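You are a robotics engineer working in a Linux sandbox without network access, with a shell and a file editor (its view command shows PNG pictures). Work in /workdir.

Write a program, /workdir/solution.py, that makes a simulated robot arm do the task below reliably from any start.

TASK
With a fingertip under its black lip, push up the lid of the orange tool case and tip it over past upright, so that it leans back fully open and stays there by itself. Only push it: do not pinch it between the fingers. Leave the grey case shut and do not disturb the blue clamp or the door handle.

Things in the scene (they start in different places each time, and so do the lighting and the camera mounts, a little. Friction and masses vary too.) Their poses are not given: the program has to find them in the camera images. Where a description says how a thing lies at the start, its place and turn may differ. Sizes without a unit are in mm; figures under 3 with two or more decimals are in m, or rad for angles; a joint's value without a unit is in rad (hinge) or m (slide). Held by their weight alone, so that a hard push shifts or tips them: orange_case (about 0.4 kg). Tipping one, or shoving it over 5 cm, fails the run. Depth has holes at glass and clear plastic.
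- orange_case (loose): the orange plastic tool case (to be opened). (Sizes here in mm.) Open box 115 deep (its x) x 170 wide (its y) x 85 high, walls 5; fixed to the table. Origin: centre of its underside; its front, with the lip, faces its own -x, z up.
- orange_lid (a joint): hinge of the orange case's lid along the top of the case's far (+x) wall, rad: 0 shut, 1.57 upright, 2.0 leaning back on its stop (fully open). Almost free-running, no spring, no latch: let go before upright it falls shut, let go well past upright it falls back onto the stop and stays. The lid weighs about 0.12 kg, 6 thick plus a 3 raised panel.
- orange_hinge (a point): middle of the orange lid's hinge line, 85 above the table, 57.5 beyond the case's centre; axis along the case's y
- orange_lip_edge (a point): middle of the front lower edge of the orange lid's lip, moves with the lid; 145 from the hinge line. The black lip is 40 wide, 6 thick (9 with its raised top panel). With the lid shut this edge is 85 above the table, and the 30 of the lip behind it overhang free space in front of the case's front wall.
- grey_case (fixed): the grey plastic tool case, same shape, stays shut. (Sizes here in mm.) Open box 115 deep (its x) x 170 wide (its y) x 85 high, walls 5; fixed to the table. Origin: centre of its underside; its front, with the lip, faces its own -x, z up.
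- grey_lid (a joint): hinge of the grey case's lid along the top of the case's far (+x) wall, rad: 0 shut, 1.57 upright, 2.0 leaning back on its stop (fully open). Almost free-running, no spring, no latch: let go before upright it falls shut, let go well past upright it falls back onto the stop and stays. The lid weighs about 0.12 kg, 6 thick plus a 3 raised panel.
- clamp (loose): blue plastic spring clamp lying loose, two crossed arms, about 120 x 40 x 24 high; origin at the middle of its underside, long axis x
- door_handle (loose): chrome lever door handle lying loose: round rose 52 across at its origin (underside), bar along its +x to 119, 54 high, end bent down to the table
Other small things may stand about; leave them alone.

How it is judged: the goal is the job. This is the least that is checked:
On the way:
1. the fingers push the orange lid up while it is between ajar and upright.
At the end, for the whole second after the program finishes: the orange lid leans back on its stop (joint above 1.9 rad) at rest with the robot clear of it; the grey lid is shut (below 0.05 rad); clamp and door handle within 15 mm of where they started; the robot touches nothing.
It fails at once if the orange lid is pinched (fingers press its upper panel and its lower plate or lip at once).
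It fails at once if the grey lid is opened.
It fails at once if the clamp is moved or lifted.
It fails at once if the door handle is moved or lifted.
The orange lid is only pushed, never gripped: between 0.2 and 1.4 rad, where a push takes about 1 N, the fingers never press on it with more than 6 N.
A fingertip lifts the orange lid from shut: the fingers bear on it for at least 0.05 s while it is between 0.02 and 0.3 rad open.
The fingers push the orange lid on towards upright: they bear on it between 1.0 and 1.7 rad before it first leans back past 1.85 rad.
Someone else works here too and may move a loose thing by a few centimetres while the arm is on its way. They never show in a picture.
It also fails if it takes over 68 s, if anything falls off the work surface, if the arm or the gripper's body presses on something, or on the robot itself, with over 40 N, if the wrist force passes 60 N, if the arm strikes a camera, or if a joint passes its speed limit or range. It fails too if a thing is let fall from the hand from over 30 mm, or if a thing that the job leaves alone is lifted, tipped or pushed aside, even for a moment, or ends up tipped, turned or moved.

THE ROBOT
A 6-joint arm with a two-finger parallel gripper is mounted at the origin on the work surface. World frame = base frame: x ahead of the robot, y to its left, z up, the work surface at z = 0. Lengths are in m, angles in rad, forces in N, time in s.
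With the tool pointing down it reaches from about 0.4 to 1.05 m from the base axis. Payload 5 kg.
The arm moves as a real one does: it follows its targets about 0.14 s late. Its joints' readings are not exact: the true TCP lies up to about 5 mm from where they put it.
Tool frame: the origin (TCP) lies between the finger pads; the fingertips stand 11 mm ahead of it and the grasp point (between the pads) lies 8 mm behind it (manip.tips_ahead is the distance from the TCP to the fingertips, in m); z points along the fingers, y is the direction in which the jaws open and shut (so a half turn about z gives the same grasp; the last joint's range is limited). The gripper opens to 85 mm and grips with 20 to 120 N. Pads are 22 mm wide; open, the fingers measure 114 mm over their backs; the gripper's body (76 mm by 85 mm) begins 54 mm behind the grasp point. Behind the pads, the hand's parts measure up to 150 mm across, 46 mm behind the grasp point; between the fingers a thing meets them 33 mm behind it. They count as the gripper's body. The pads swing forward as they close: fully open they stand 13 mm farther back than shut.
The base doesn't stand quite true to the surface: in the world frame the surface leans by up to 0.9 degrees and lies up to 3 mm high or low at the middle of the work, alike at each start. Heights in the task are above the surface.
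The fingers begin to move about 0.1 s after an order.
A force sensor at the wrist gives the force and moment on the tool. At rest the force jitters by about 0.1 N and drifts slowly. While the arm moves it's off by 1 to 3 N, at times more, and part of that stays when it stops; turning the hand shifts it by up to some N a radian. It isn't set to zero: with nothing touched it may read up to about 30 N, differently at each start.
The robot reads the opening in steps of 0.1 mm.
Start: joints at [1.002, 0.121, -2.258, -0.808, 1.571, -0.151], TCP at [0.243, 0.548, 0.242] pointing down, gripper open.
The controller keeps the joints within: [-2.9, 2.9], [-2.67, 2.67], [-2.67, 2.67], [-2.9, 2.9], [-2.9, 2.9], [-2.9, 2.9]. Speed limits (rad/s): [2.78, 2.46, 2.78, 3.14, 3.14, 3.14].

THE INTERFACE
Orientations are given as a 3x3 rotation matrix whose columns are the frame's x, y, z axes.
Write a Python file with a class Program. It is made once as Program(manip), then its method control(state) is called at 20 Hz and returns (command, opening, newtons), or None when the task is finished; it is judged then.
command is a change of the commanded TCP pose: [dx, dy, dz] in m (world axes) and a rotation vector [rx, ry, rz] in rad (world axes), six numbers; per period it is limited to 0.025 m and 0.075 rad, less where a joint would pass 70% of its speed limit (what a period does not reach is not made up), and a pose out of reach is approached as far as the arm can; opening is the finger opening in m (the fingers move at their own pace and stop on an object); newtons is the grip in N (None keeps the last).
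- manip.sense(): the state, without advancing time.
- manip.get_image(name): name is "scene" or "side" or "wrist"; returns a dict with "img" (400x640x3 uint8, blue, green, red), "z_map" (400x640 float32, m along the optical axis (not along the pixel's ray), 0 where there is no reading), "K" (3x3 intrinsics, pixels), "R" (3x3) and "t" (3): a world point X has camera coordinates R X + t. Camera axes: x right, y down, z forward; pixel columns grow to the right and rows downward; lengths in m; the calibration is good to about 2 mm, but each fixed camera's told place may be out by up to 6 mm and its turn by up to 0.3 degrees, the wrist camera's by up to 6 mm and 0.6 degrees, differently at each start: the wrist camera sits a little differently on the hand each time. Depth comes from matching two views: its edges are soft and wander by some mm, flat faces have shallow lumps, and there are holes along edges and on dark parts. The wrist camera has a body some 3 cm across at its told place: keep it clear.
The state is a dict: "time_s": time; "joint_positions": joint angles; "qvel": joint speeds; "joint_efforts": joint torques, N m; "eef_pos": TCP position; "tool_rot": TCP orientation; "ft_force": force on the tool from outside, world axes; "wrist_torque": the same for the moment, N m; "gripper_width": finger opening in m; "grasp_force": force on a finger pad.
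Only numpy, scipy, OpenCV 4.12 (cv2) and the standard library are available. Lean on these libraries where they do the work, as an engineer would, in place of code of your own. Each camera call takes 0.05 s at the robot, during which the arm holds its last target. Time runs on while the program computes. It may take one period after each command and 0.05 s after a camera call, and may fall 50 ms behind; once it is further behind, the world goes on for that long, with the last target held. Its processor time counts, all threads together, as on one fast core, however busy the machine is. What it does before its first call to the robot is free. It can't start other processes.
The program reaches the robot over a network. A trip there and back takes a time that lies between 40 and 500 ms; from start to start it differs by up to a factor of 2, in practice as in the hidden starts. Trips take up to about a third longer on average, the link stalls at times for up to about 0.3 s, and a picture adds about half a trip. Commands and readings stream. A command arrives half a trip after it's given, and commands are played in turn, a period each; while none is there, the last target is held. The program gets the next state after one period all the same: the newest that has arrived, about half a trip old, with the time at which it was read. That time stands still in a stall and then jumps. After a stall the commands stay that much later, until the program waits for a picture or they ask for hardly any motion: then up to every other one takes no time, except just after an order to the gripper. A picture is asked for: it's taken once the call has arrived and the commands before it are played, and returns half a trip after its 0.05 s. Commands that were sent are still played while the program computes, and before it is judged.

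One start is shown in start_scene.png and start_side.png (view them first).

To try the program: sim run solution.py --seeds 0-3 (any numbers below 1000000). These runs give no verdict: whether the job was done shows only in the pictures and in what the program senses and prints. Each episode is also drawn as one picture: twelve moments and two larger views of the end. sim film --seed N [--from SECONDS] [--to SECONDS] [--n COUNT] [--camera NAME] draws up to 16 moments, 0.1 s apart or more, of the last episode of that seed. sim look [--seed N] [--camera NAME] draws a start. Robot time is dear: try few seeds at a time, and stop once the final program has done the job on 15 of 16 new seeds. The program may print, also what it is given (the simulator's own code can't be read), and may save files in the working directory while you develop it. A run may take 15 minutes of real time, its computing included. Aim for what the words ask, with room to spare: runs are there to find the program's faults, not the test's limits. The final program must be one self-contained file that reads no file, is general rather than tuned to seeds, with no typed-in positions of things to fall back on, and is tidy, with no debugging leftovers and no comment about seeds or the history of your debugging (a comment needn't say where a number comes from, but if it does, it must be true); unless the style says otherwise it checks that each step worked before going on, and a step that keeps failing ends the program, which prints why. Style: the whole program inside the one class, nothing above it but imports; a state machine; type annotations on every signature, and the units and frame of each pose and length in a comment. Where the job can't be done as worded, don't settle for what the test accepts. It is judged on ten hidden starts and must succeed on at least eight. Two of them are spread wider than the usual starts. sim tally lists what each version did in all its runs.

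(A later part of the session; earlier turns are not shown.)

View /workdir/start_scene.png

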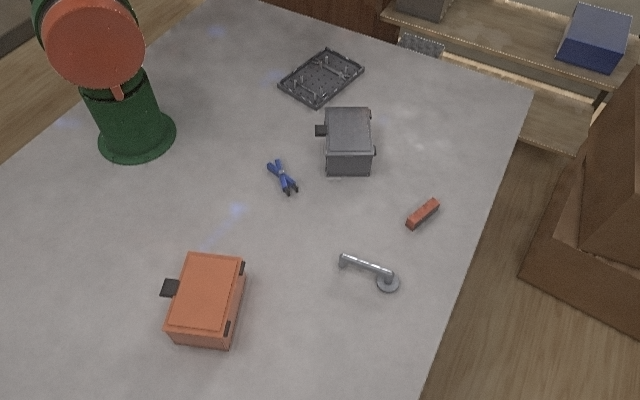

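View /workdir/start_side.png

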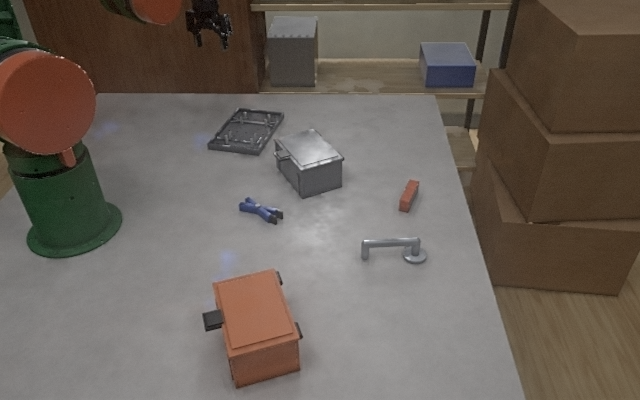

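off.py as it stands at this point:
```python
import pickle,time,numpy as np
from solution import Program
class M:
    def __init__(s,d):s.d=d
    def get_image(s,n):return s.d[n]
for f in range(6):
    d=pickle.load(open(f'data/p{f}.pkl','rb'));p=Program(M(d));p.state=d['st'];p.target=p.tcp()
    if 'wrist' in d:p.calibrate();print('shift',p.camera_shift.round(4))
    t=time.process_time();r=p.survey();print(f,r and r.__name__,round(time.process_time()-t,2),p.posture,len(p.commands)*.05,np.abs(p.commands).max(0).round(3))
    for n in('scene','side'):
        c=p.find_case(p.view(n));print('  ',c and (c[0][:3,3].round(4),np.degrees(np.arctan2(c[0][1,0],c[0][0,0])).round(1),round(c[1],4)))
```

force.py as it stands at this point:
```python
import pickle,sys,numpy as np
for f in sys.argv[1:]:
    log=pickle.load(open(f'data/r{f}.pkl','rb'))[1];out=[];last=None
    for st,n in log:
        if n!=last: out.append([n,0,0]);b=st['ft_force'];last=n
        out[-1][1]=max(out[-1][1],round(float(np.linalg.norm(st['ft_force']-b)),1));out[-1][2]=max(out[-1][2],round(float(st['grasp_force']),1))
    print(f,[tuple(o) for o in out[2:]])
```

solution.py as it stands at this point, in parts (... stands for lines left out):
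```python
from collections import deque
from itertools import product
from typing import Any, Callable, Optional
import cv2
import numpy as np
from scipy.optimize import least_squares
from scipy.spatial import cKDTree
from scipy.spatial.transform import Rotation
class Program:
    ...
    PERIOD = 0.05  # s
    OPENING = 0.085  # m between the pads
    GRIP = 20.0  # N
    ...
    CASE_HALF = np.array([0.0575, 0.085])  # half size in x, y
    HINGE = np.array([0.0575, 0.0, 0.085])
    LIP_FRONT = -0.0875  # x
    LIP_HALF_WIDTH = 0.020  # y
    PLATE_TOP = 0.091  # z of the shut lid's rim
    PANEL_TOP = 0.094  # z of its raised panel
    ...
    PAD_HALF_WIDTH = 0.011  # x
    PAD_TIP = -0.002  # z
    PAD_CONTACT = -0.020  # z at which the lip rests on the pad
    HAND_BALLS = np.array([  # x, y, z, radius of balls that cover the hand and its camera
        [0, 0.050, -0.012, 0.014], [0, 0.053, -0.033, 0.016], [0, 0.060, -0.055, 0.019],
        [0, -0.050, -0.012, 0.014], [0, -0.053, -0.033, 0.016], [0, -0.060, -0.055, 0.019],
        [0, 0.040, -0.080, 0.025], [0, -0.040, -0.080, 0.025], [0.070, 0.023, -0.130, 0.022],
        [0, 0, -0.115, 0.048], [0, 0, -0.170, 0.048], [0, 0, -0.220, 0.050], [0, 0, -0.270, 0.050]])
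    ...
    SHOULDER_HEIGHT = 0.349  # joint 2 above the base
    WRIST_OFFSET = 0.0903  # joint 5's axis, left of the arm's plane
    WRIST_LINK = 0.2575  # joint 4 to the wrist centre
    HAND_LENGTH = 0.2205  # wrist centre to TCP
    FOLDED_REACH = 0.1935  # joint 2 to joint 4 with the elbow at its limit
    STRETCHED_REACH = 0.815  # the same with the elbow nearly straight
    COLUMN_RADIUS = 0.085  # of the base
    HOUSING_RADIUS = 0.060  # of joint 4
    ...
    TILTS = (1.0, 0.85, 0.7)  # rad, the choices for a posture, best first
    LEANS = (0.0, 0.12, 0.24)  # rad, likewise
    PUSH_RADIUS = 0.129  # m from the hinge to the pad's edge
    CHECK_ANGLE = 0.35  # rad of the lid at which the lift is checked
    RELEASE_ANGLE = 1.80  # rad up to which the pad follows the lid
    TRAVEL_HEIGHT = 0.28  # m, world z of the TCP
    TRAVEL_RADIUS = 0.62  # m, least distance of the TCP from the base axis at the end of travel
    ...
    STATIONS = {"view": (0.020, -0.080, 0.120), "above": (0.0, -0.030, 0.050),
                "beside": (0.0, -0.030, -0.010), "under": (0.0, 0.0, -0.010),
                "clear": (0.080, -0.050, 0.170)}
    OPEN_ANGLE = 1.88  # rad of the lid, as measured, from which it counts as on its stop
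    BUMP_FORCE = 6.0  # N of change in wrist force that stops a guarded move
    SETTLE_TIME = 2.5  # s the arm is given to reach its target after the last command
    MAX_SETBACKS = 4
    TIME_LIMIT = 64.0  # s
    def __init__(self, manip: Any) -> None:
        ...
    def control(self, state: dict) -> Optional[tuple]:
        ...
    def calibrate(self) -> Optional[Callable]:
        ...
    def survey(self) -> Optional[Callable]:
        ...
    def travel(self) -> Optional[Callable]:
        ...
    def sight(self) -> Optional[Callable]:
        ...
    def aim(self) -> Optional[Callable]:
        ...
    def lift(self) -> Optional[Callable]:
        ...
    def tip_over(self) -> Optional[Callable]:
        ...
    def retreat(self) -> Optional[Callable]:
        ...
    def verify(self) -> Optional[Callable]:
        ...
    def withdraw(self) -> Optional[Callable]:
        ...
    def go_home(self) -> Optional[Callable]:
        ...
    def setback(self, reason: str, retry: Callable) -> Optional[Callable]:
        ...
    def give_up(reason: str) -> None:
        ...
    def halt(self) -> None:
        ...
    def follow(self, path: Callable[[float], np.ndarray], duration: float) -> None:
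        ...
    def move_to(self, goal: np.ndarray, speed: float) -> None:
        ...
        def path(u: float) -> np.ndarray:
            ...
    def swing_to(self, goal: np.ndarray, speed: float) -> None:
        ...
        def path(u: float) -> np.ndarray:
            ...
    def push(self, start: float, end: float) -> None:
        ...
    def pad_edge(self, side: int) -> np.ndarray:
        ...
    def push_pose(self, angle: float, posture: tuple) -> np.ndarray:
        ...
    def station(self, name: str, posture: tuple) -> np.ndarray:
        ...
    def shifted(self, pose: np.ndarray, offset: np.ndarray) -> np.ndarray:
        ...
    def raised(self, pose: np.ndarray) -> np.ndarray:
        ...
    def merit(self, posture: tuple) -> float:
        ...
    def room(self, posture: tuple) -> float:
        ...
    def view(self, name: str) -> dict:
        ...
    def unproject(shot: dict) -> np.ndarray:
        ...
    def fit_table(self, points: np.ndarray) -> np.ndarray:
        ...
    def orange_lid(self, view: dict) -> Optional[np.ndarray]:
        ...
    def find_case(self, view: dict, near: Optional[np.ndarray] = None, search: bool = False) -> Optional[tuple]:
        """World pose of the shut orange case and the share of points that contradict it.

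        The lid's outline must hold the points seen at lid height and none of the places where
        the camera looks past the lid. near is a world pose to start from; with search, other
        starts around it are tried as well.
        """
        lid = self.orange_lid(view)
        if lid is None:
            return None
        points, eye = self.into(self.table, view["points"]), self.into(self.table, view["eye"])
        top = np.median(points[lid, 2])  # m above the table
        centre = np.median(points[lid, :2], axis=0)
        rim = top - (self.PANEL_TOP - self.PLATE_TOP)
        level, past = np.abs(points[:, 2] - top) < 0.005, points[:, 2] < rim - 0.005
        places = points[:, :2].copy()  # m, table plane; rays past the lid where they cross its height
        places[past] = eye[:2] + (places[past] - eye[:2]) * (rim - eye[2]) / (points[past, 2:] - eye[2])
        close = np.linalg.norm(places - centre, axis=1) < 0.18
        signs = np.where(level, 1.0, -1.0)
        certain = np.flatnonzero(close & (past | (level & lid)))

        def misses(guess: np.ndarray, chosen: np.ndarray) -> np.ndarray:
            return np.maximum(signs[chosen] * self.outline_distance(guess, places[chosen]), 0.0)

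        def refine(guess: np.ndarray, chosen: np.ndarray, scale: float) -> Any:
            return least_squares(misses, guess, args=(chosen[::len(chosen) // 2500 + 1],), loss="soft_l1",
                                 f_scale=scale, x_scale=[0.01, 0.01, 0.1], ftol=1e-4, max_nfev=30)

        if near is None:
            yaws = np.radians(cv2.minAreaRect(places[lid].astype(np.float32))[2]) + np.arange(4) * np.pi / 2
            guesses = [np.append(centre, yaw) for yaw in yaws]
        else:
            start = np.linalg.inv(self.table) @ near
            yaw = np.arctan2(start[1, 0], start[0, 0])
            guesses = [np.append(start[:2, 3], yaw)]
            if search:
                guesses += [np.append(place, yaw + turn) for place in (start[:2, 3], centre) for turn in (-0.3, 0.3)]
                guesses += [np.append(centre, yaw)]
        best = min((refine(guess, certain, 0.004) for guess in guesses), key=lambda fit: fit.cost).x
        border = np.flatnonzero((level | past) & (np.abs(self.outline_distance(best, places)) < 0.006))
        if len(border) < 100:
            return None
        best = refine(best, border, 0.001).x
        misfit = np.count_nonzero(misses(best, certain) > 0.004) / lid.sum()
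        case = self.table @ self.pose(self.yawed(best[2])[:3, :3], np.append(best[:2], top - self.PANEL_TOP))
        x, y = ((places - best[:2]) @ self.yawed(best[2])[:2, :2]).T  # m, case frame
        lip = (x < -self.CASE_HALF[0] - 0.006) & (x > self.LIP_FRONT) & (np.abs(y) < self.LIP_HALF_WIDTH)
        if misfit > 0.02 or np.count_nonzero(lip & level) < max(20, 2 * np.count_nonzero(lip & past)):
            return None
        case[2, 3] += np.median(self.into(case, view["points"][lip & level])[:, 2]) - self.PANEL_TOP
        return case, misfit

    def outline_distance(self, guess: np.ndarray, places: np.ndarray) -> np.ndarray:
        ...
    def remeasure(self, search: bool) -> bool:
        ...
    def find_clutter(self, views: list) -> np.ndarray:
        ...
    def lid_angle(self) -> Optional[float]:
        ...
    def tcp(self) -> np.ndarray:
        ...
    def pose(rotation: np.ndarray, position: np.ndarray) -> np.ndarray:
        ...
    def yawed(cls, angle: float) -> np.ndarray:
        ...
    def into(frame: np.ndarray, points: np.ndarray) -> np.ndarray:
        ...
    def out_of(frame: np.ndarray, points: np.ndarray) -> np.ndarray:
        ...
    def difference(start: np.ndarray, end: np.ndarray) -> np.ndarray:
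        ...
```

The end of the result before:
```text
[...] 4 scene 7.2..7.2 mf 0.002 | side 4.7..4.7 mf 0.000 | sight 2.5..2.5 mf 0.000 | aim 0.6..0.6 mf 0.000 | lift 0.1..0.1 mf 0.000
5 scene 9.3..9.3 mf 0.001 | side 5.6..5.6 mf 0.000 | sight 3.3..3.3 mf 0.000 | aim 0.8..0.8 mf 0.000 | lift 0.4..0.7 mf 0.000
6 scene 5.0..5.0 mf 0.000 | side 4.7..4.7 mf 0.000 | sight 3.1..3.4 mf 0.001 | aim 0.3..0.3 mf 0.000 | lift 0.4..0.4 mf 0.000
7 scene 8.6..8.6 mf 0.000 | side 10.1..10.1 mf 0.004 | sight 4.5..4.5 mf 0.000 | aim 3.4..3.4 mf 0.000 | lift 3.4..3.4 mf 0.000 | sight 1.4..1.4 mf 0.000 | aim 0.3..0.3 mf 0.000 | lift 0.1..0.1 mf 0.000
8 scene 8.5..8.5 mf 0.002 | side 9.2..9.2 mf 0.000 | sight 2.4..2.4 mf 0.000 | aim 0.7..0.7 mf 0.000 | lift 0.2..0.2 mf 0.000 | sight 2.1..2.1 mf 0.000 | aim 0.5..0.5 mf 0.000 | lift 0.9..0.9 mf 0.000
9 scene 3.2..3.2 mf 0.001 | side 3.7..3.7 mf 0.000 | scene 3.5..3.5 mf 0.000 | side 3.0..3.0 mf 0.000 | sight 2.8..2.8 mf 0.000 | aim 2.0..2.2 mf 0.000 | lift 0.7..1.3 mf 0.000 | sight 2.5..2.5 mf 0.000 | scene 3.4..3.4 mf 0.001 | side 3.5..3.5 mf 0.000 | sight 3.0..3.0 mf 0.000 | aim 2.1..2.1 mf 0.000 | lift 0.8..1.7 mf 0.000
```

```bash
cd /workdir; sed 's/^        if misfit > 0.02/        print("   misfit",round(misfit,4),"lip",(lip\&level).sum(),(lip\&past).sum(),"lid",lid.sum(),best.round(3))\n&/' solution.py > tmp_sol.py; python3 - <<'E'
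import pickle,glob,numpy as np
from tmp_sol import Program
class M:
    def __init__(s,d):s.d=d
    def get_image(s,n):return s.d[n]
D=[pickle.load(open(f'data/p{f}.pkl','rb')) for f in range(6)]
for f in (4,6,7,8,9):
    sh=pickle.load(open(f'data/r{f}.pkl','rb'))[0];D.append({'st':sh[0][2],'scene':sh[1][3],'side':sh[2][3]})
for i,d in enumerate(D):
    print(i);p=Program(M(d));p.state=d['st'];p.target=p.tcp();p.survey()
E
```

```text
0
   misfit 0.0003 lip 124 19 lid 3454 [ 0.523 -0.118  0.569]
   misfit 0.0 lip 125 24 lid 3165 [ 0.522 -0.121  0.546]
1
   misfit 0.0004 lip 90 10 lid 2649 [0.602 0.097 5.898]
   misfit 0.0 lip 57 14 lid 1877 [0.601 0.096 5.904]
2
   misfit 0.0 lip 122 26 lid 3482 [ 0.516 -0.142  0.235]
   misfit 0.0 lip 113 24 lid 3239 [ 0.513 -0.14   0.22 ]
3
   misfit 0.0003 lip 117 19 lid 3793 [ 0.493 -0.227  5.942]
   misfit 0.0015 lip 119 6 lid 3922 [ 0.488 -0.228  5.946]
4
   misfit 0.0024 lip 71 12 lid 2126 [0.565 0.27  6.234]
   misfit 0.0064 lip 42 22 lid 1399 [0.563 0.266 6.238]
5
   misfit 0.0005 lip 139 26 lid 3786 [ 0.529 -0.185  0.906]
   misfit 0.0 lip 152 20 lid 3469 [ 0.523 -0.179  0.902]
6
   misfit 0.0023 lip 67 11 lid 2132 [0.565 0.27  6.244]
   misfit 0.0 lip 40 17 lid 1406 [0.563 0.265 6.231]
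7
   misfit 0.0005 lip 156 22 lid 4303 [ 0.606 -0.235  0.295]
   misfit 0.0 lip 164 27 lid 4371 [ 0.606 -0.236  0.284]
8
   misfit 0.0 lip 74 15 lid 2509 [0.634 0.169 5.87 ]
   misfit 0.004 lip 53 16 lid 1760 [0.637 0.167 5.89 ]
9
   misfit 0.0023 lip 77 20 lid 2651 [0.634 0.103 0.026]
   misfit 0.0 lip 77 6 lid 1937 [0.635 0.106 0.034]
10
   misfit 0.0006 lip 105 25 lid 3370 [ 0.592 -0.066  0.005]
   misfit 0.0004 lip 96 14 lid 2685 [ 0.589 -0.067  0.001]
```

```bash
cd /workdir; sed -i 's/max(20, 2 \* np.count_nonzero(lip & past))/max(15, np.count_nonzero(lip \& past))/' solution.py; awk 'length>120{print FILENAME": "FNR}' solution.py; sed -n 1,250p solution.py; sed -n '/def orange_lid/,/def outline_distance/p' solution.py
```

```text
from collections import deque
from itertools import product
from typing import Any, Callable, Optional

import cv2
import numpy as np
from scipy.optimize import least_squares
from scipy.spatial import cKDTree
from scipy.spatial.transform import Rotation


class Program:
    """Pushes the lid of the orange case open with one finger pad.

    The jaws stay wide open. The hand is tilted sideways, along the hinge, slides its lower
    pad under the lip and carries it round the hinge until the lid falls onto its stop.
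    (Tilting the hand head-on would fold the arm into its own base.)

    Lengths are in m, angles in rad, forces in N, times in s. A pose is a 4x4 matrix. Frames:
      world  the robot's base, z up
      tool   origin at the TCP, z along the fingers, y along the jaws
      case   origin at the middle of the case's underside, x towards the hinge, z up
    A posture is (side, tilt, lean): the fingers turn from straight down towards side * y of
    the case by tilt (rad), and the hand leans towards the hinge by lean (rad).
    """

    PERIOD = 0.05  # s
    OPENING = 0.085  # m between the pads
    GRIP = 20.0  # N

    # The case; m, case frame.
    CASE_HALF = np.array([0.0575, 0.085])  # half size in x, y
    HINGE = np.array([0.0575, 0.0, 0.085])
    LIP_FRONT = -0.0875  # x
    LIP_HALF_WIDTH = 0.020  # y
    PLATE_TOP = 0.091  # z of the shut lid's rim
    PANEL_TOP = 0.094  # z of its raised panel

    # The open hand; m, tool frame.
    PAD_HALF_WIDTH = 0.011  # x
    PAD_TIP = -0.002  # z
    PAD_CONTACT = -0.020  # z at which the lip rests on the pad
    HAND_BALLS = np.array([  # x, y, z, radius of balls that cover the hand and its camera
        [0, 0.050, -0.012, 0.014], [0, 0.053, -0.033, 0.016], [0, 0.060, -0.055, 0.019],
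        [0, -0.050, -0.012, 0.014], [0, -0.053, -0.033, 0.016], [0, -0.060, -0.055, 0.019],
        [0, 0.040, -0.080, 0.025], [0, -0.040, -0.080, 0.025], [0.070, 0.023, -0.130, 0.022],
        [0, 0, -0.115, 0.048], [0, 0, -0.170, 0.048], [0, 0, -0.220, 0.050], [0, 0, -0.270, 0.050]])

    # The arm; m.
    SHOULDER_HEIGHT = 0.349  # joint 2 above the base
    WRIST_OFFSET = 0.0903  # joint 5's axis, left of the arm's plane
    WRIST_LINK = 0.2575  # joint 4 to the wrist centre
    HAND_LENGTH = 0.2205  # wrist centre to TCP
    FOLDED_REACH = 0.1935  # joint 2 to joint 4 with the elbow at its limit
    STRETCHED_REACH = 0.815  # the same with the elbow nearly straight
    COLUMN_RADIUS = 0.085  # of the base
    HOUSING_RADIUS = 0.060  # of joint 4

    # The motion.
    TILTS = (1.0, 0.85, 0.7)  # rad, the choices for a posture, best first
    LEANS = (0.0, 0.12, 0.24)  # rad, likewise
    PUSH_RADIUS = 0.129  # m from the hinge to the pad's edge
    CHECK_ANGLE = 0.35  # rad of the lid at which the lift is checked
    RELEASE_ANGLE = 1.80  # rad up to which the pad follows the lid
    TRAVEL_HEIGHT = 0.28  # m, world z of the TCP
    TRAVEL_RADIUS = 0.62  # m, least distance of the TCP from the base axis at the end of travel
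    # Stations of the pad's edge, from where it touches the shut lip; m, case frame, side = +1.
    STATIONS = {"view": (0.020, -0.080, 0.120), "above": (0.0, -0.030, 0.050),
                "beside": (0.0, -0.030, -0.010), "under": (0.0, 0.0, -0.010),
                "clear": (0.080, -0.050, 0.170)}
    OPEN_ANGLE = 1.88  # rad of the lid, as measured, from which it counts as on its stop
    BUMP_FORCE = 6.0  # N of change in wrist force that stops a guarded move
    SETTLE_TIME = 2.5  # s the arm is given to reach its target after the last command
    MAX_SETBACKS = 4
    TIME_LIMIT = 64.0  # s

    def __init__(self, manip: Any) -> None:
        self.manip = manip
        self.step: Optional[Callable] = self.calibrate  # runs once the arm is at rest
        self.state: dict = {}
        self.commands: deque = deque()
        self.target: Optional[np.ndarray] = None  # TCP pose after the queued commands, world
        self.home = np.eye(4)  # TCP pose at the start, world
        self.waited = 0  # periods since the last queued command
        self.guard: Optional[np.ndarray] = None  # wrist force before a guarded move, N, world
        self.setbacks = 0
        self.camera_shift = np.zeros(3)  # correction to the wrist camera's points, m, tool
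        self.hand_pixels = np.zeros((400, 640), bool)  # where the wrist camera sees the hand
        self.table = np.eye(4)  # pose of the work surface, world
        self.clutter = cKDTree(np.empty((0, 3)))  # points on things to stay clear of, m, world
        self.case = np.eye(4)  # pose of the orange case, world
        self.posture = (1, self.TILTS[0], self.LEANS[0])

    # ---------------------------------------------------------------- state machine

    def control(self, state: dict) -> Optional[tuple]:
        """Plays the queued motion, waits for the arm to rest, then runs the next step."""
        self.state = state
        if self.target is None:
            self.target = self.home = self.tcp()
        if state["time_s"] > self.TIME_LIMIT:
            return self.give_up("out of time")
        if self.guard is not None and np.linalg.norm(state["ft_force"] - self.guard) > self.BUMP_FORCE:
            self.halt()
            self.step = self.setback("the hand bumped into something", self.withdraw)
        elif not self.commands and np.abs(state["qvel"]).max() < 0.01:
            error = self.difference(self.tcp(), self.target)
            if np.linalg.norm(error[:3]) < 0.002 and np.linalg.norm(error[3:]) < 0.01:
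                self.guard = None
                self.step = self.step()
            elif self.waited * self.PERIOD > self.SETTLE_TIME:
                self.guard, self.target = None, self.tcp()
                self.step = self.setback("the arm did not reach its target", self.withdraw)
        if self.step is None:
            return None
        self.waited = 0 if self.commands else self.waited + 1
        command = self.commands.popleft() if self.commands else np.zeros(6)
        return command, self.OPENING, self.GRIP

    def calibrate(self) -> Optional[Callable]:
        """Finds the wrist camera's mounting error from where it sees the open pads."""
        shot = self.manip.get_image("wrist")
        depth = shot["z_map"]
        near = cv2.medianBlur(((depth > 0) & (depth < 0.17)).astype(np.uint8), 5)
        self.hand_pixels = cv2.dilate(near, np.ones((15, 15), np.uint8)) > 0
        points = self.into(self.tcp(), self.unproject(shot)[(near > 0) & (depth > 0)])  # m, tool
        half_gap = self.state["gripper_width"] / 2
        x, y, z = points.T
        pads = (np.abs(x) < 0.02) & (np.abs(np.abs(y) - half_gap) < 0.012)
        middle = pads & (np.abs(z - self.PAD_CONTACT) < 0.010)
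        faces = middle & (np.abs(x) < 0.004) & (y < 0)  # the inner face turned to the camera
        if faces.sum() < 50:
            return self.setback("the wrist camera does not see the pads", self.calibrate)
        face_y = np.median(y[faces])
        tip_z = np.percentile(z[pads & (np.abs(y - face_y) < 0.001) & (z > -0.03)], 99.5)
        seen = np.array([np.percentile(x[middle], 95), face_y, tip_z])
        self.camera_shift = np.array([self.PAD_HALF_WIDTH, -half_gap, self.PAD_TIP]) - seen
        if np.linalg.norm(self.camera_shift) > 0.014:
            return self.setback("the pads are not where they should be", self.calibrate)
        return self.survey

    def survey(self) -> Optional[Callable]:
        """Finds the table, the case and the other things with the fixed cameras."""
        views = [self.view(name) for name in ("scene", "side")]
        self.table = self.fit_table(np.vstack([view["points"] for view in views]))
        found = [fit for fit in map(self.find_case, views) if fit is not None]
        if not found:
            return self.setback("no shut orange case is in sight", self.survey)
        self.case = min(found, key=lambda fit: fit[1])[0]
        self.clutter = cKDTree(self.find_clutter(views))
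        return self.travel()

    def travel(self) -> Optional[Callable]:
        """Chooses a posture and brings the hand over the lip."""
        self.posture = max(product((-1, 1), self.TILTS, self.LEANS), key=self.merit)
        if self.room(self.posture) < 0.0:
            return self.give_up("the arm has no room on either side of the lip")
        goal = self.station("view", self.posture)
        self.move_to(self.raised(self.target), 0.15)
        self.swing_to(self.raised(goal), 0.25)
        self.move_to(goal, 0.15)
        return self.sight

    def sight(self) -> Optional[Callable]:
        """Measures the case with the wrist camera; someone may have moved it meanwhile."""
        if not self.remeasure(search=True):
            return self.setback("the wrist camera does not find the lid", self.go_home)
        if self.room(self.posture) < 0.0:
            return self.setback("the case has moved out of this posture's reach", self.travel)
        self.move_to(self.station("above", self.posture), 0.08)
        return self.aim

    def aim(self) -> Optional[Callable]:
        """Measures again from close by, then lowers the pad beside the lip."""
        if not self.remeasure(search=False):
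            self.move_to(self.station("view", self.posture), 0.08)
            return self.setback("the lid is not where it was", self.sight)
        self.move_to(self.station("above", self.posture), 0.04)
        self.move_to(self.station("beside", self.posture), 0.04)
        self.guard = self.state["ft_force"]
        return self.lift

    def lift(self) -> Optional[Callable]:
        """Slides the pad under the lip and raises the lid a little."""
        if not self.remeasure(search=False):
            return self.setback("the lip is not beside the pad", self.withdraw)
        self.move_to(self.station("beside", self.posture), 0.03)
        self.move_to(self.station("under", self.posture), 0.03)
        self.move_to(self.push_pose(0.0, self.posture), 0.02)
        self.push(0.0, self.CHECK_ANGLE)
        self.guard = self.state["ft_force"]
        return self.tip_over

    def tip_over(self) -> Optional[Callable]:
        """Checks that the lid came up with the pad, then pushes it past upright."""
        angle = self.lid_angle()
        if angle is None or abs(angle - self.CHECK_ANGLE) > 0.15:
            return self.setback("the lid did not come up with the pad", self.withdraw)
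        self.push(self.CHECK_ANGLE, self.RELEASE_ANGLE)
        self.guard = self.state["ft_force"]
        return self.retreat

    def retreat(self) -> Optional[Callable]:
        """Takes the hand up and back from the lid."""
        self.move_to(self.station("clear", self.posture), 0.08)
        return self.verify

    def verify(self) -> Optional[Callable]:
        """Checks that the lid leans on its stop."""
        angle = self.lid_angle()
        if angle is None:
            return self.setback("the lid is not in sight", self.verify)
        if angle < self.OPEN_ANGLE:
            return self.setback(f"the lid stands at {angle:.2f} rad", self.travel)
        print(f"Done: the lid leans back at {angle:.2f} rad.")
        return None

    def withdraw(self) -> Optional[Callable]:
        """Lowers the lid if it rests on the pad, and backs out for a fresh start."""
        contact = self.into(self.case, self.out_of(self.target, self.pad_edge(self.posture[0])))
        x, _, z = contact - self.HINGE  # m from the hinge, case axes
        angle = float(np.arctan2(z, -x))
        if angle > 0 and abs(np.hypot(x, z) - self.PUSH_RADIUS) < 0.005 and abs(contact[1]) < 0.025:
            if angle > np.pi / 2:
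                return self.retreat
            seen = self.lid_angle()
            if seen is not None and abs(seen - angle) < 0.15:
                self.push(angle, 0.0)
                self.move_to(self.station("under", self.posture), 0.03)
        for offset in ((0.0, -0.03 * self.posture[0], 0.0), (0.0, 0.0, 0.06)):  # m, case frame
            self.move_to(self.shifted(self.target, np.array(offset)), 0.05)
        self.move_to(self.station("view", self.posture), 0.08)
        return self.sight

    def go_home(self) -> Optional[Callable]:
        """Takes the arm out of the fixed cameras' view of the work."""
        self.move_to(self.raised(self.target), 0.15)
        self.swing_to(self.raised(self.home), 0.25)
        return self.survey

    def setback(self, reason: str, retry: Callable) -> Optional[Callable]:
        """Counts a failed step and returns the step that repairs it, while tries are left."""
        self.setbacks += 1
        if self.setbacks > self.MAX_SETBACKS:
            return self.give_up(reason)
        print(f"Trying again: {reason}.")
        return retry

    @staticmethod
    def give_up(reason: str) -> None:
    def orange_lid(self, view: dict) -> Optional[np.ndarray]:
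        """Which of a view's points form the level patch at lid height with the most orange on it."""
        height = self.into(self.table, view["points"])[:, 2]
        blue, _, red = view["colours"].T
        warmth = red / (blue + 1.0)
        on_table = np.abs(height) < 0.015
        if on_table.any():
            warmth /= np.median(warmth[on_table])
        orange = (np.abs(height - self.PANEL_TOP) < 0.015) & (warmth > 1.2)
        if orange.sum() < 200:
            return None
        mask = np.zeros(view["valid"].shape, np.uint8)
        mask[view["valid"]] = (np.abs(height - np.median(height[orange])) < 0.006) & view["smooth"]
        patches = cv2.connectedComponents(mask, connectivity=4)[1][view["valid"]]
        votes = np.bincount(patches[orange & (patches > 0)], minlength=1)
        return patches == votes.argmax() if votes.max() >= 200 else None

    def find_case(self, view: dict, near: Optional[np.ndarray] = None, search: bool = False) -> Optional[tuple]:
        """World pose of the shut orange case and the share of points that contradict it.

        The lid's outline must hold the points seen at lid height and none of the places where
        the camera looks past the lid. near is a world pose to start from; with search, other
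        starts around it are tried as well.
        """
        lid = self.orange_lid(view)
        if lid is None:
            return None
        points, eye = self.into(self.table, view["points"]), self.into(self.table, view["eye"])
        top = np.median(points[lid, 2])  # m above the table
        centre = np.median(points[lid, :2], axis=0)
        rim = top - (self.PANEL_TOP - self.PLATE_TOP)
        level, past = np.abs(points[:, 2] - top) < 0.005, points[:, 2] < rim - 0.005
        places = points[:, :2].copy()  # m, table plane; rays past the lid where they cross its height
        places[past] = eye[:2] + (places[past] - eye[:2]) * (rim - eye[2]) / (points[past, 2:] - eye[2])
        close = np.linalg.norm(places - centre, axis=1) < 0.18
        signs = np.where(level, 1.0, -1.0)
        certain = np.flatnonzero(close & (past | (level & lid)))

        def misses(guess: np.ndarray, chosen: np.ndarray) -> np.ndarray:
            return np.maximum(signs[chosen] * self.outline_distance(guess, places[chosen]), 0.0)

        def refine(guess: np.ndarray, chosen: np.ndarray, scale: float) -> Any:
            return least_squares(misses, guess, args=(chosen[::len(chosen) // 2500 + 1],), loss="soft_l1",
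                                 f_scale=scale, x_scale=[0.01, 0.01, 0.1], ftol=1e-4, max_nfev=30)

        if near is None:
            yaws = np.radians(cv2.minAreaRect(places[lid].astype(np.float32))[2]) + np.arange(4) * np.pi / 2
            guesses = [np.append(centre, yaw) for yaw in yaws]
        else:
            start = np.linalg.inv(self.table) @ near
            yaw = np.arctan2(start[1, 0], start[0, 0])
            guesses = [np.append(start[:2, 3], yaw)]
            if search:
                guesses += [np.append(place, yaw + turn) for place in (start[:2, 3], centre) for turn in (-0.3, 0.3)]
                guesses += [np.append(centre, yaw)]
        best = min((refine(guess, certain, 0.004) for guess in guesses), key=lambda fit: fit.cost).x
        border = np.flatnonzero((level | past) & (np.abs(self.outline_distance(best, places)) < 0.006))
        if len(border) < 100:
            return None
        best = refine(best, border, 0.001).x
        misfit = np.count_nonzero(misses(best, certain) > 0.004) / lid.sum()
        case = self.table @ self.pose(self.yawed(best[2])[:3, :3], np.append(best[:2], top - self.PANEL_TOP))
        x, y = ((places - best[:2]) @ self.yawed(best[2])[:2, :2]).T  # m, case frame
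        lip = (x < -self.CASE_HALF[0] - 0.006) & (x > self.LIP_FRONT) & (np.abs(y) < self.LIP_HALF_WIDTH)
        if misfit > 0.02 or np.count_nonzero(lip & level) < max(15, np.count_nonzero(lip & past)):
            return None
        case[2, 3] += np.median(self.into(case, view["points"][lip & level])[:, 2]) - self.PANEL_TOP
        return case, misfit

    def outline_distance(self, guess: np.ndarray, places: np.ndarray) -> np.ndarray:
```

```bash
cd /workdir; sed -i 's/from the base axis at the end of travel/from the base axis while it travels/; s/(Tilting the hand head-on would fold the arm into its own base.)/(With the case near the robot, a head-on tilt would fold the arm into its own base.)/' solution.py; rm -f tmp_sol.py; sim run solution.py --seeds 1000-1003; sim run solution.py --seeds 1004-1007
```

```text
seed 1000: ran (25.08 s, 0.44 s of it while the program computed)
  peaks (forces smoothed over 0.04 s; joint_speed as a share of its limit): {'wrist_N': 2.32, 'joint_speed': 0.25}
  printed:
    Done: the lid leans back at 2.02 rad.
seed 1001: ran (23.72 s, 0.32 s of it while the program computed)
  peaks (forces smoothed over 0.04 s; joint_speed as a share of its limit): {'wrist_N': 2.31, 'joint_speed': 0.24}
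  printed:
    Done: the lid leans back at 1.99 rad.
seed 1002: ran (23.72 s, 0.23 s of it while the program computed)
  peaks (forces smoothed over 0.04 s; joint_speed as a share of its limit): {'wrist_N': 2.31, 'joint_speed': 0.25}
  printed:
    Done: the lid leans back at 2.00 rad.
seed 1003: ran (22.94 s, 0.41 s of it while the program computed)
  peaks (forces smoothed over 0.04 s; joint_speed as a share of its limit): {'wrist_N': 2.31, 'joint_speed': 0.25}
  printed:
    Done: the lid leans back at 2.00 rad.
seed 1000 drawn, picture: /workdir/pics/film_21_1000.png
seed 1001 drawn, picture: /workdir/pics/film_21_1001.png
seed 1002 drawn, picture: /workdir/pics/film_21_1002.png
seed 1003 drawn, picture: /workdir/pics/film_21_1003.png
4 run
seed 1004: ran (23.0 s, 0.28 s of it while the program computed)
  peaks (forces smoothed over 0.04 s; joint_speed as a share of its limit): {'wrist_N': 2.16, 'joint_speed': 0.22}
  printed:
    Done: the lid leans back at 1.99 rad.
seed 1005: ran (22.02 s, 0.22 s of it while the program computed)
  peaks (forces smoothed over 0.04 s; joint_speed as a share of its limit): {'wrist_N': 2.03, 'joint_speed': 0.19}
  printed:
    Done: the lid leans back at 2.01 rad.
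seed 1006: ran (24.83 s, 0.23 s of it while the program computed)
  peaks (forces smoothed over 0.04 s; joint_speed as a share of its limit): {'wrist_N': 1.87, 'joint_speed': 0.18}
  printed:
    Done: the lid leans back at 2.00 rad.
seed 1007: ran (24.89 s, 0.25 s of it while the program computed)
  peaks (forces smoothed over 0.04 s; joint_speed as a share of its limit): {'wrist_N': 2.26, 'joint_speed': 0.18}
  printed:
    Done: the lid leans back at 2.01 rad.
seed 1004 drawn, picture: /workdir/pics/film_25_1004.png
seed 1005 drawn, picture: /workdir/pics/film_25_1005.png
seed 1006 drawn, picture: /workdir/pics/film_25_1006.png
seed 1007 drawn, picture: /workdir/pics/film_25_1007.png
4 run
```

```bash
cd /workdir; sim run solution.py --seeds 1008-1011; sim run solution.py --seeds 1012-1015; sim tally; python3 - <<'E'
import cv2,glob,numpy as np
t=[]
for s in range(1000,1016):
    im=cv2.imread(glob.glob(f'pics/film_*_{s}.png')[0])
    a=np.hstack([im[:225,:300],im[450:675,900:1200]]);cv2.putText(a,str(s),(5,215),0,.6,(0,255,255),2);t.append(a)
t+=[t[0]*0]*2
cv2.imwrite('m.png',np.vstack([np.hstack(t[i:i+3]) for i in range(0,18,3)]))
E
```

View /workdir/m.png

```text
seed 1008: ran (24.26 s, 0.38 s of it while the program computed)
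  peaks (forces smoothed over 0.04 s; joint_speed as a share of its limit): {'wrist_N': 2.44, 'joint_speed': 0.24}
  printed:
    Done: the lid leans back at 2.01 rad.
seed 1009: ran (23.8 s, 0.26 s of it while the program computed)
  peaks (forces smoothed over 0.04 s; joint_speed as a share of its limit): {'wrist_N': 2.23, 'joint_speed': 0.25}
  printed:
    Done: the lid leans back at 2.00 rad.
seed 1010: ran (23.92 s, 0.24 s of it while the program computed)
  peaks (forces smoothed over 0.04 s; joint_speed as a share of its limit): {'wrist_N': 2.31, 'joint_speed': 0.23}
  printed:
    Done: the lid leans back at 2.01 rad.
seed 1011: ran (23.75 s, 0.2 s of it while the program computed)
  peaks (forces smoothed over 0.04 s; joint_speed as a share of its limit): {'wrist_N': 2.28, 'joint_speed': 0.24}
  printed:
    Done: the lid leans back at 2.00 rad.
seed 1008 drawn, picture: /workdir/pics/film_29_1008.png
seed 1009 drawn, picture: /workdir/pics/film_29_1009.png
seed 1010 drawn, picture: /workdir/pics/film_29_1010.png
seed 1011 drawn, picture: /workdir/pics/film_29_1011.png
4 run
seed 1012: ran (23.83 s, 0.25 s of it while the program computed)
  peaks (forces smoothed over 0.04 s; joint_speed as a share of its limit): {'wrist_N': 2.02, 'joint_speed': 0.29}
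  printed:
    Done: the lid leans back at 2.01 rad.
seed 1013: ran (22.47 s, 0.28 s of it while the program computed)
  peaks (forces smoothed over 0.04 s; joint_speed as a share of its limit): {'wrist_N': 2.31, 'joint_speed': 0.26}
  printed:
    Done: the lid leans back at 1.99 rad.
seed 1014: ran (26.06 s, 0.4 s of it while the program computed)
  peaks (forces smoothed over 0.04 s; joint_speed as a share of its limit): {'wrist_N': 2.31, 'joint_speed': 0.23}
  printed:
    Done: the lid leans back at 2.02 rad.
seed 1015: ran (25.21 s, 0.16 s of it while the program computed)
  peaks (forces smoothed over 0.04 s; joint_speed as a share of its limit): {'wrist_N': 2.22, 'joint_speed': 0.21}
  printed:
    Done: the lid leans back at 2.00 rad.
seed 1012 drawn, picture: /workdir/pics/film_33_1012.png
seed 1013 drawn, picture: /workdir/pics/film_33_1013.png
seed 1014 drawn, picture: /workdir/pics/film_33_1014.png
seed 1015 drawn, picture: /workdir/pics/film_33_1015.png
4 run
version 1, probe.py: 2 runs, on seeds 0-1; peak wrist force 0 N, highest fall 0 mm, largest shift of a thing to be left alone 0 mm
version 2, probe2.py: 1 runs, on seeds 0; peak wrist force 2 N, highest fall 0 mm, largest shift of a thing to be left alone 0 mm
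version 3, probe.py: 4 runs, on seeds 5,13,28,35; peak wrist force 0 N, highest fall 0 mm, largest shift of a thing to be left alone 0 mm
version 4, dbg.py: 2 runs, on seeds 0-1; peak wrist force 2 N, highest fall 0 mm, largest shift of a thing to be left alone 0 mm
version 5, dbg.py: 4 runs, on seeds 5,13,28,35; peak wrist force 2 N, highest fall 0 mm, largest shift of a thing to be left alone 0 mm
version 6, fa.py: 1 runs, on seeds 3; peak wrist force 2 N, highest fall 0 mm, largest shift of a thing to be left alone 0 mm
version 7, fb.py: 1 runs, on seeds 2; peak wrist force 2 N, highest fall 0 mm, largest shift of a thing to be left alone 0 mm
version 8, fc.py: 1 runs, on seeds 6; peak wrist force 2 N, highest fall 0 mm, largest shift of a thing to be left alone 0 mm
version 9, fd.py: 1 runs, on seeds 7; peak wrist force 2 N, highest fall 0 mm, largest shift of a thing to be left alone 0 mm
version 10, solution.py as it stands: 16 runs, on seeds 1000-1015; peak wrist force 2 N, highest fall 0 mm, largest shift of a thing to be left alone 0 mm
```

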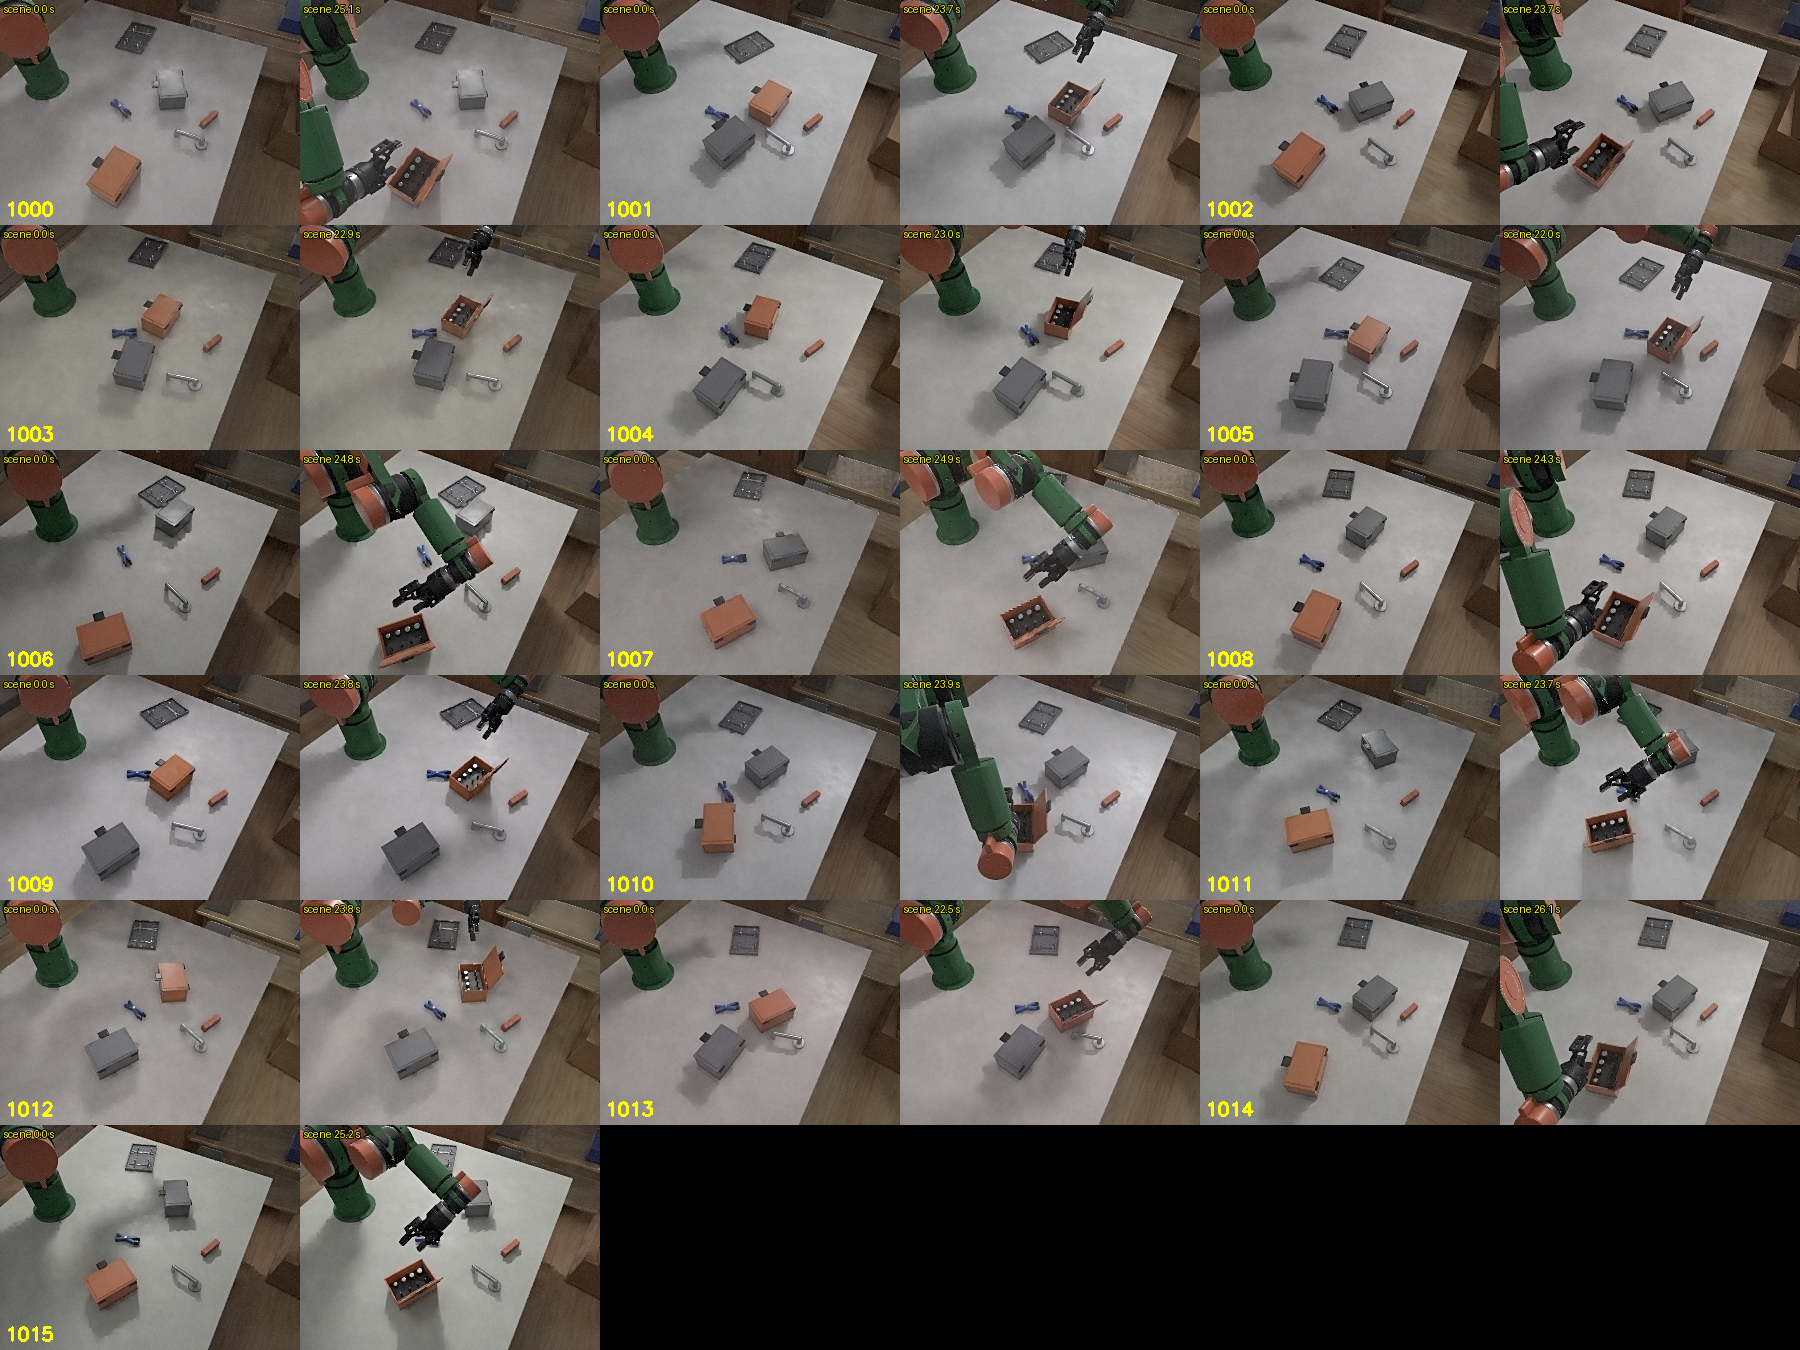

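```bash
cd /workdir; mkdir -p dev; mv probe*.py dbg.py f[abcd].py tail.txt kin.py dist.py arm.py grip.py feas*.py pads.py off*.py show.py force.py sweep.py m.png data dev/; rm -rf __pycache__; ls; sim tally | tail -1
```

```text
dev
pics
solution.py
start_scene.png
start_side.png
version 10, solution.py as it stands: 16 runs, on seeds 1000-1015; peak wrist force 2 N, highest fall 0 mm, largest shift of a thing to be left alone 0 mm
```

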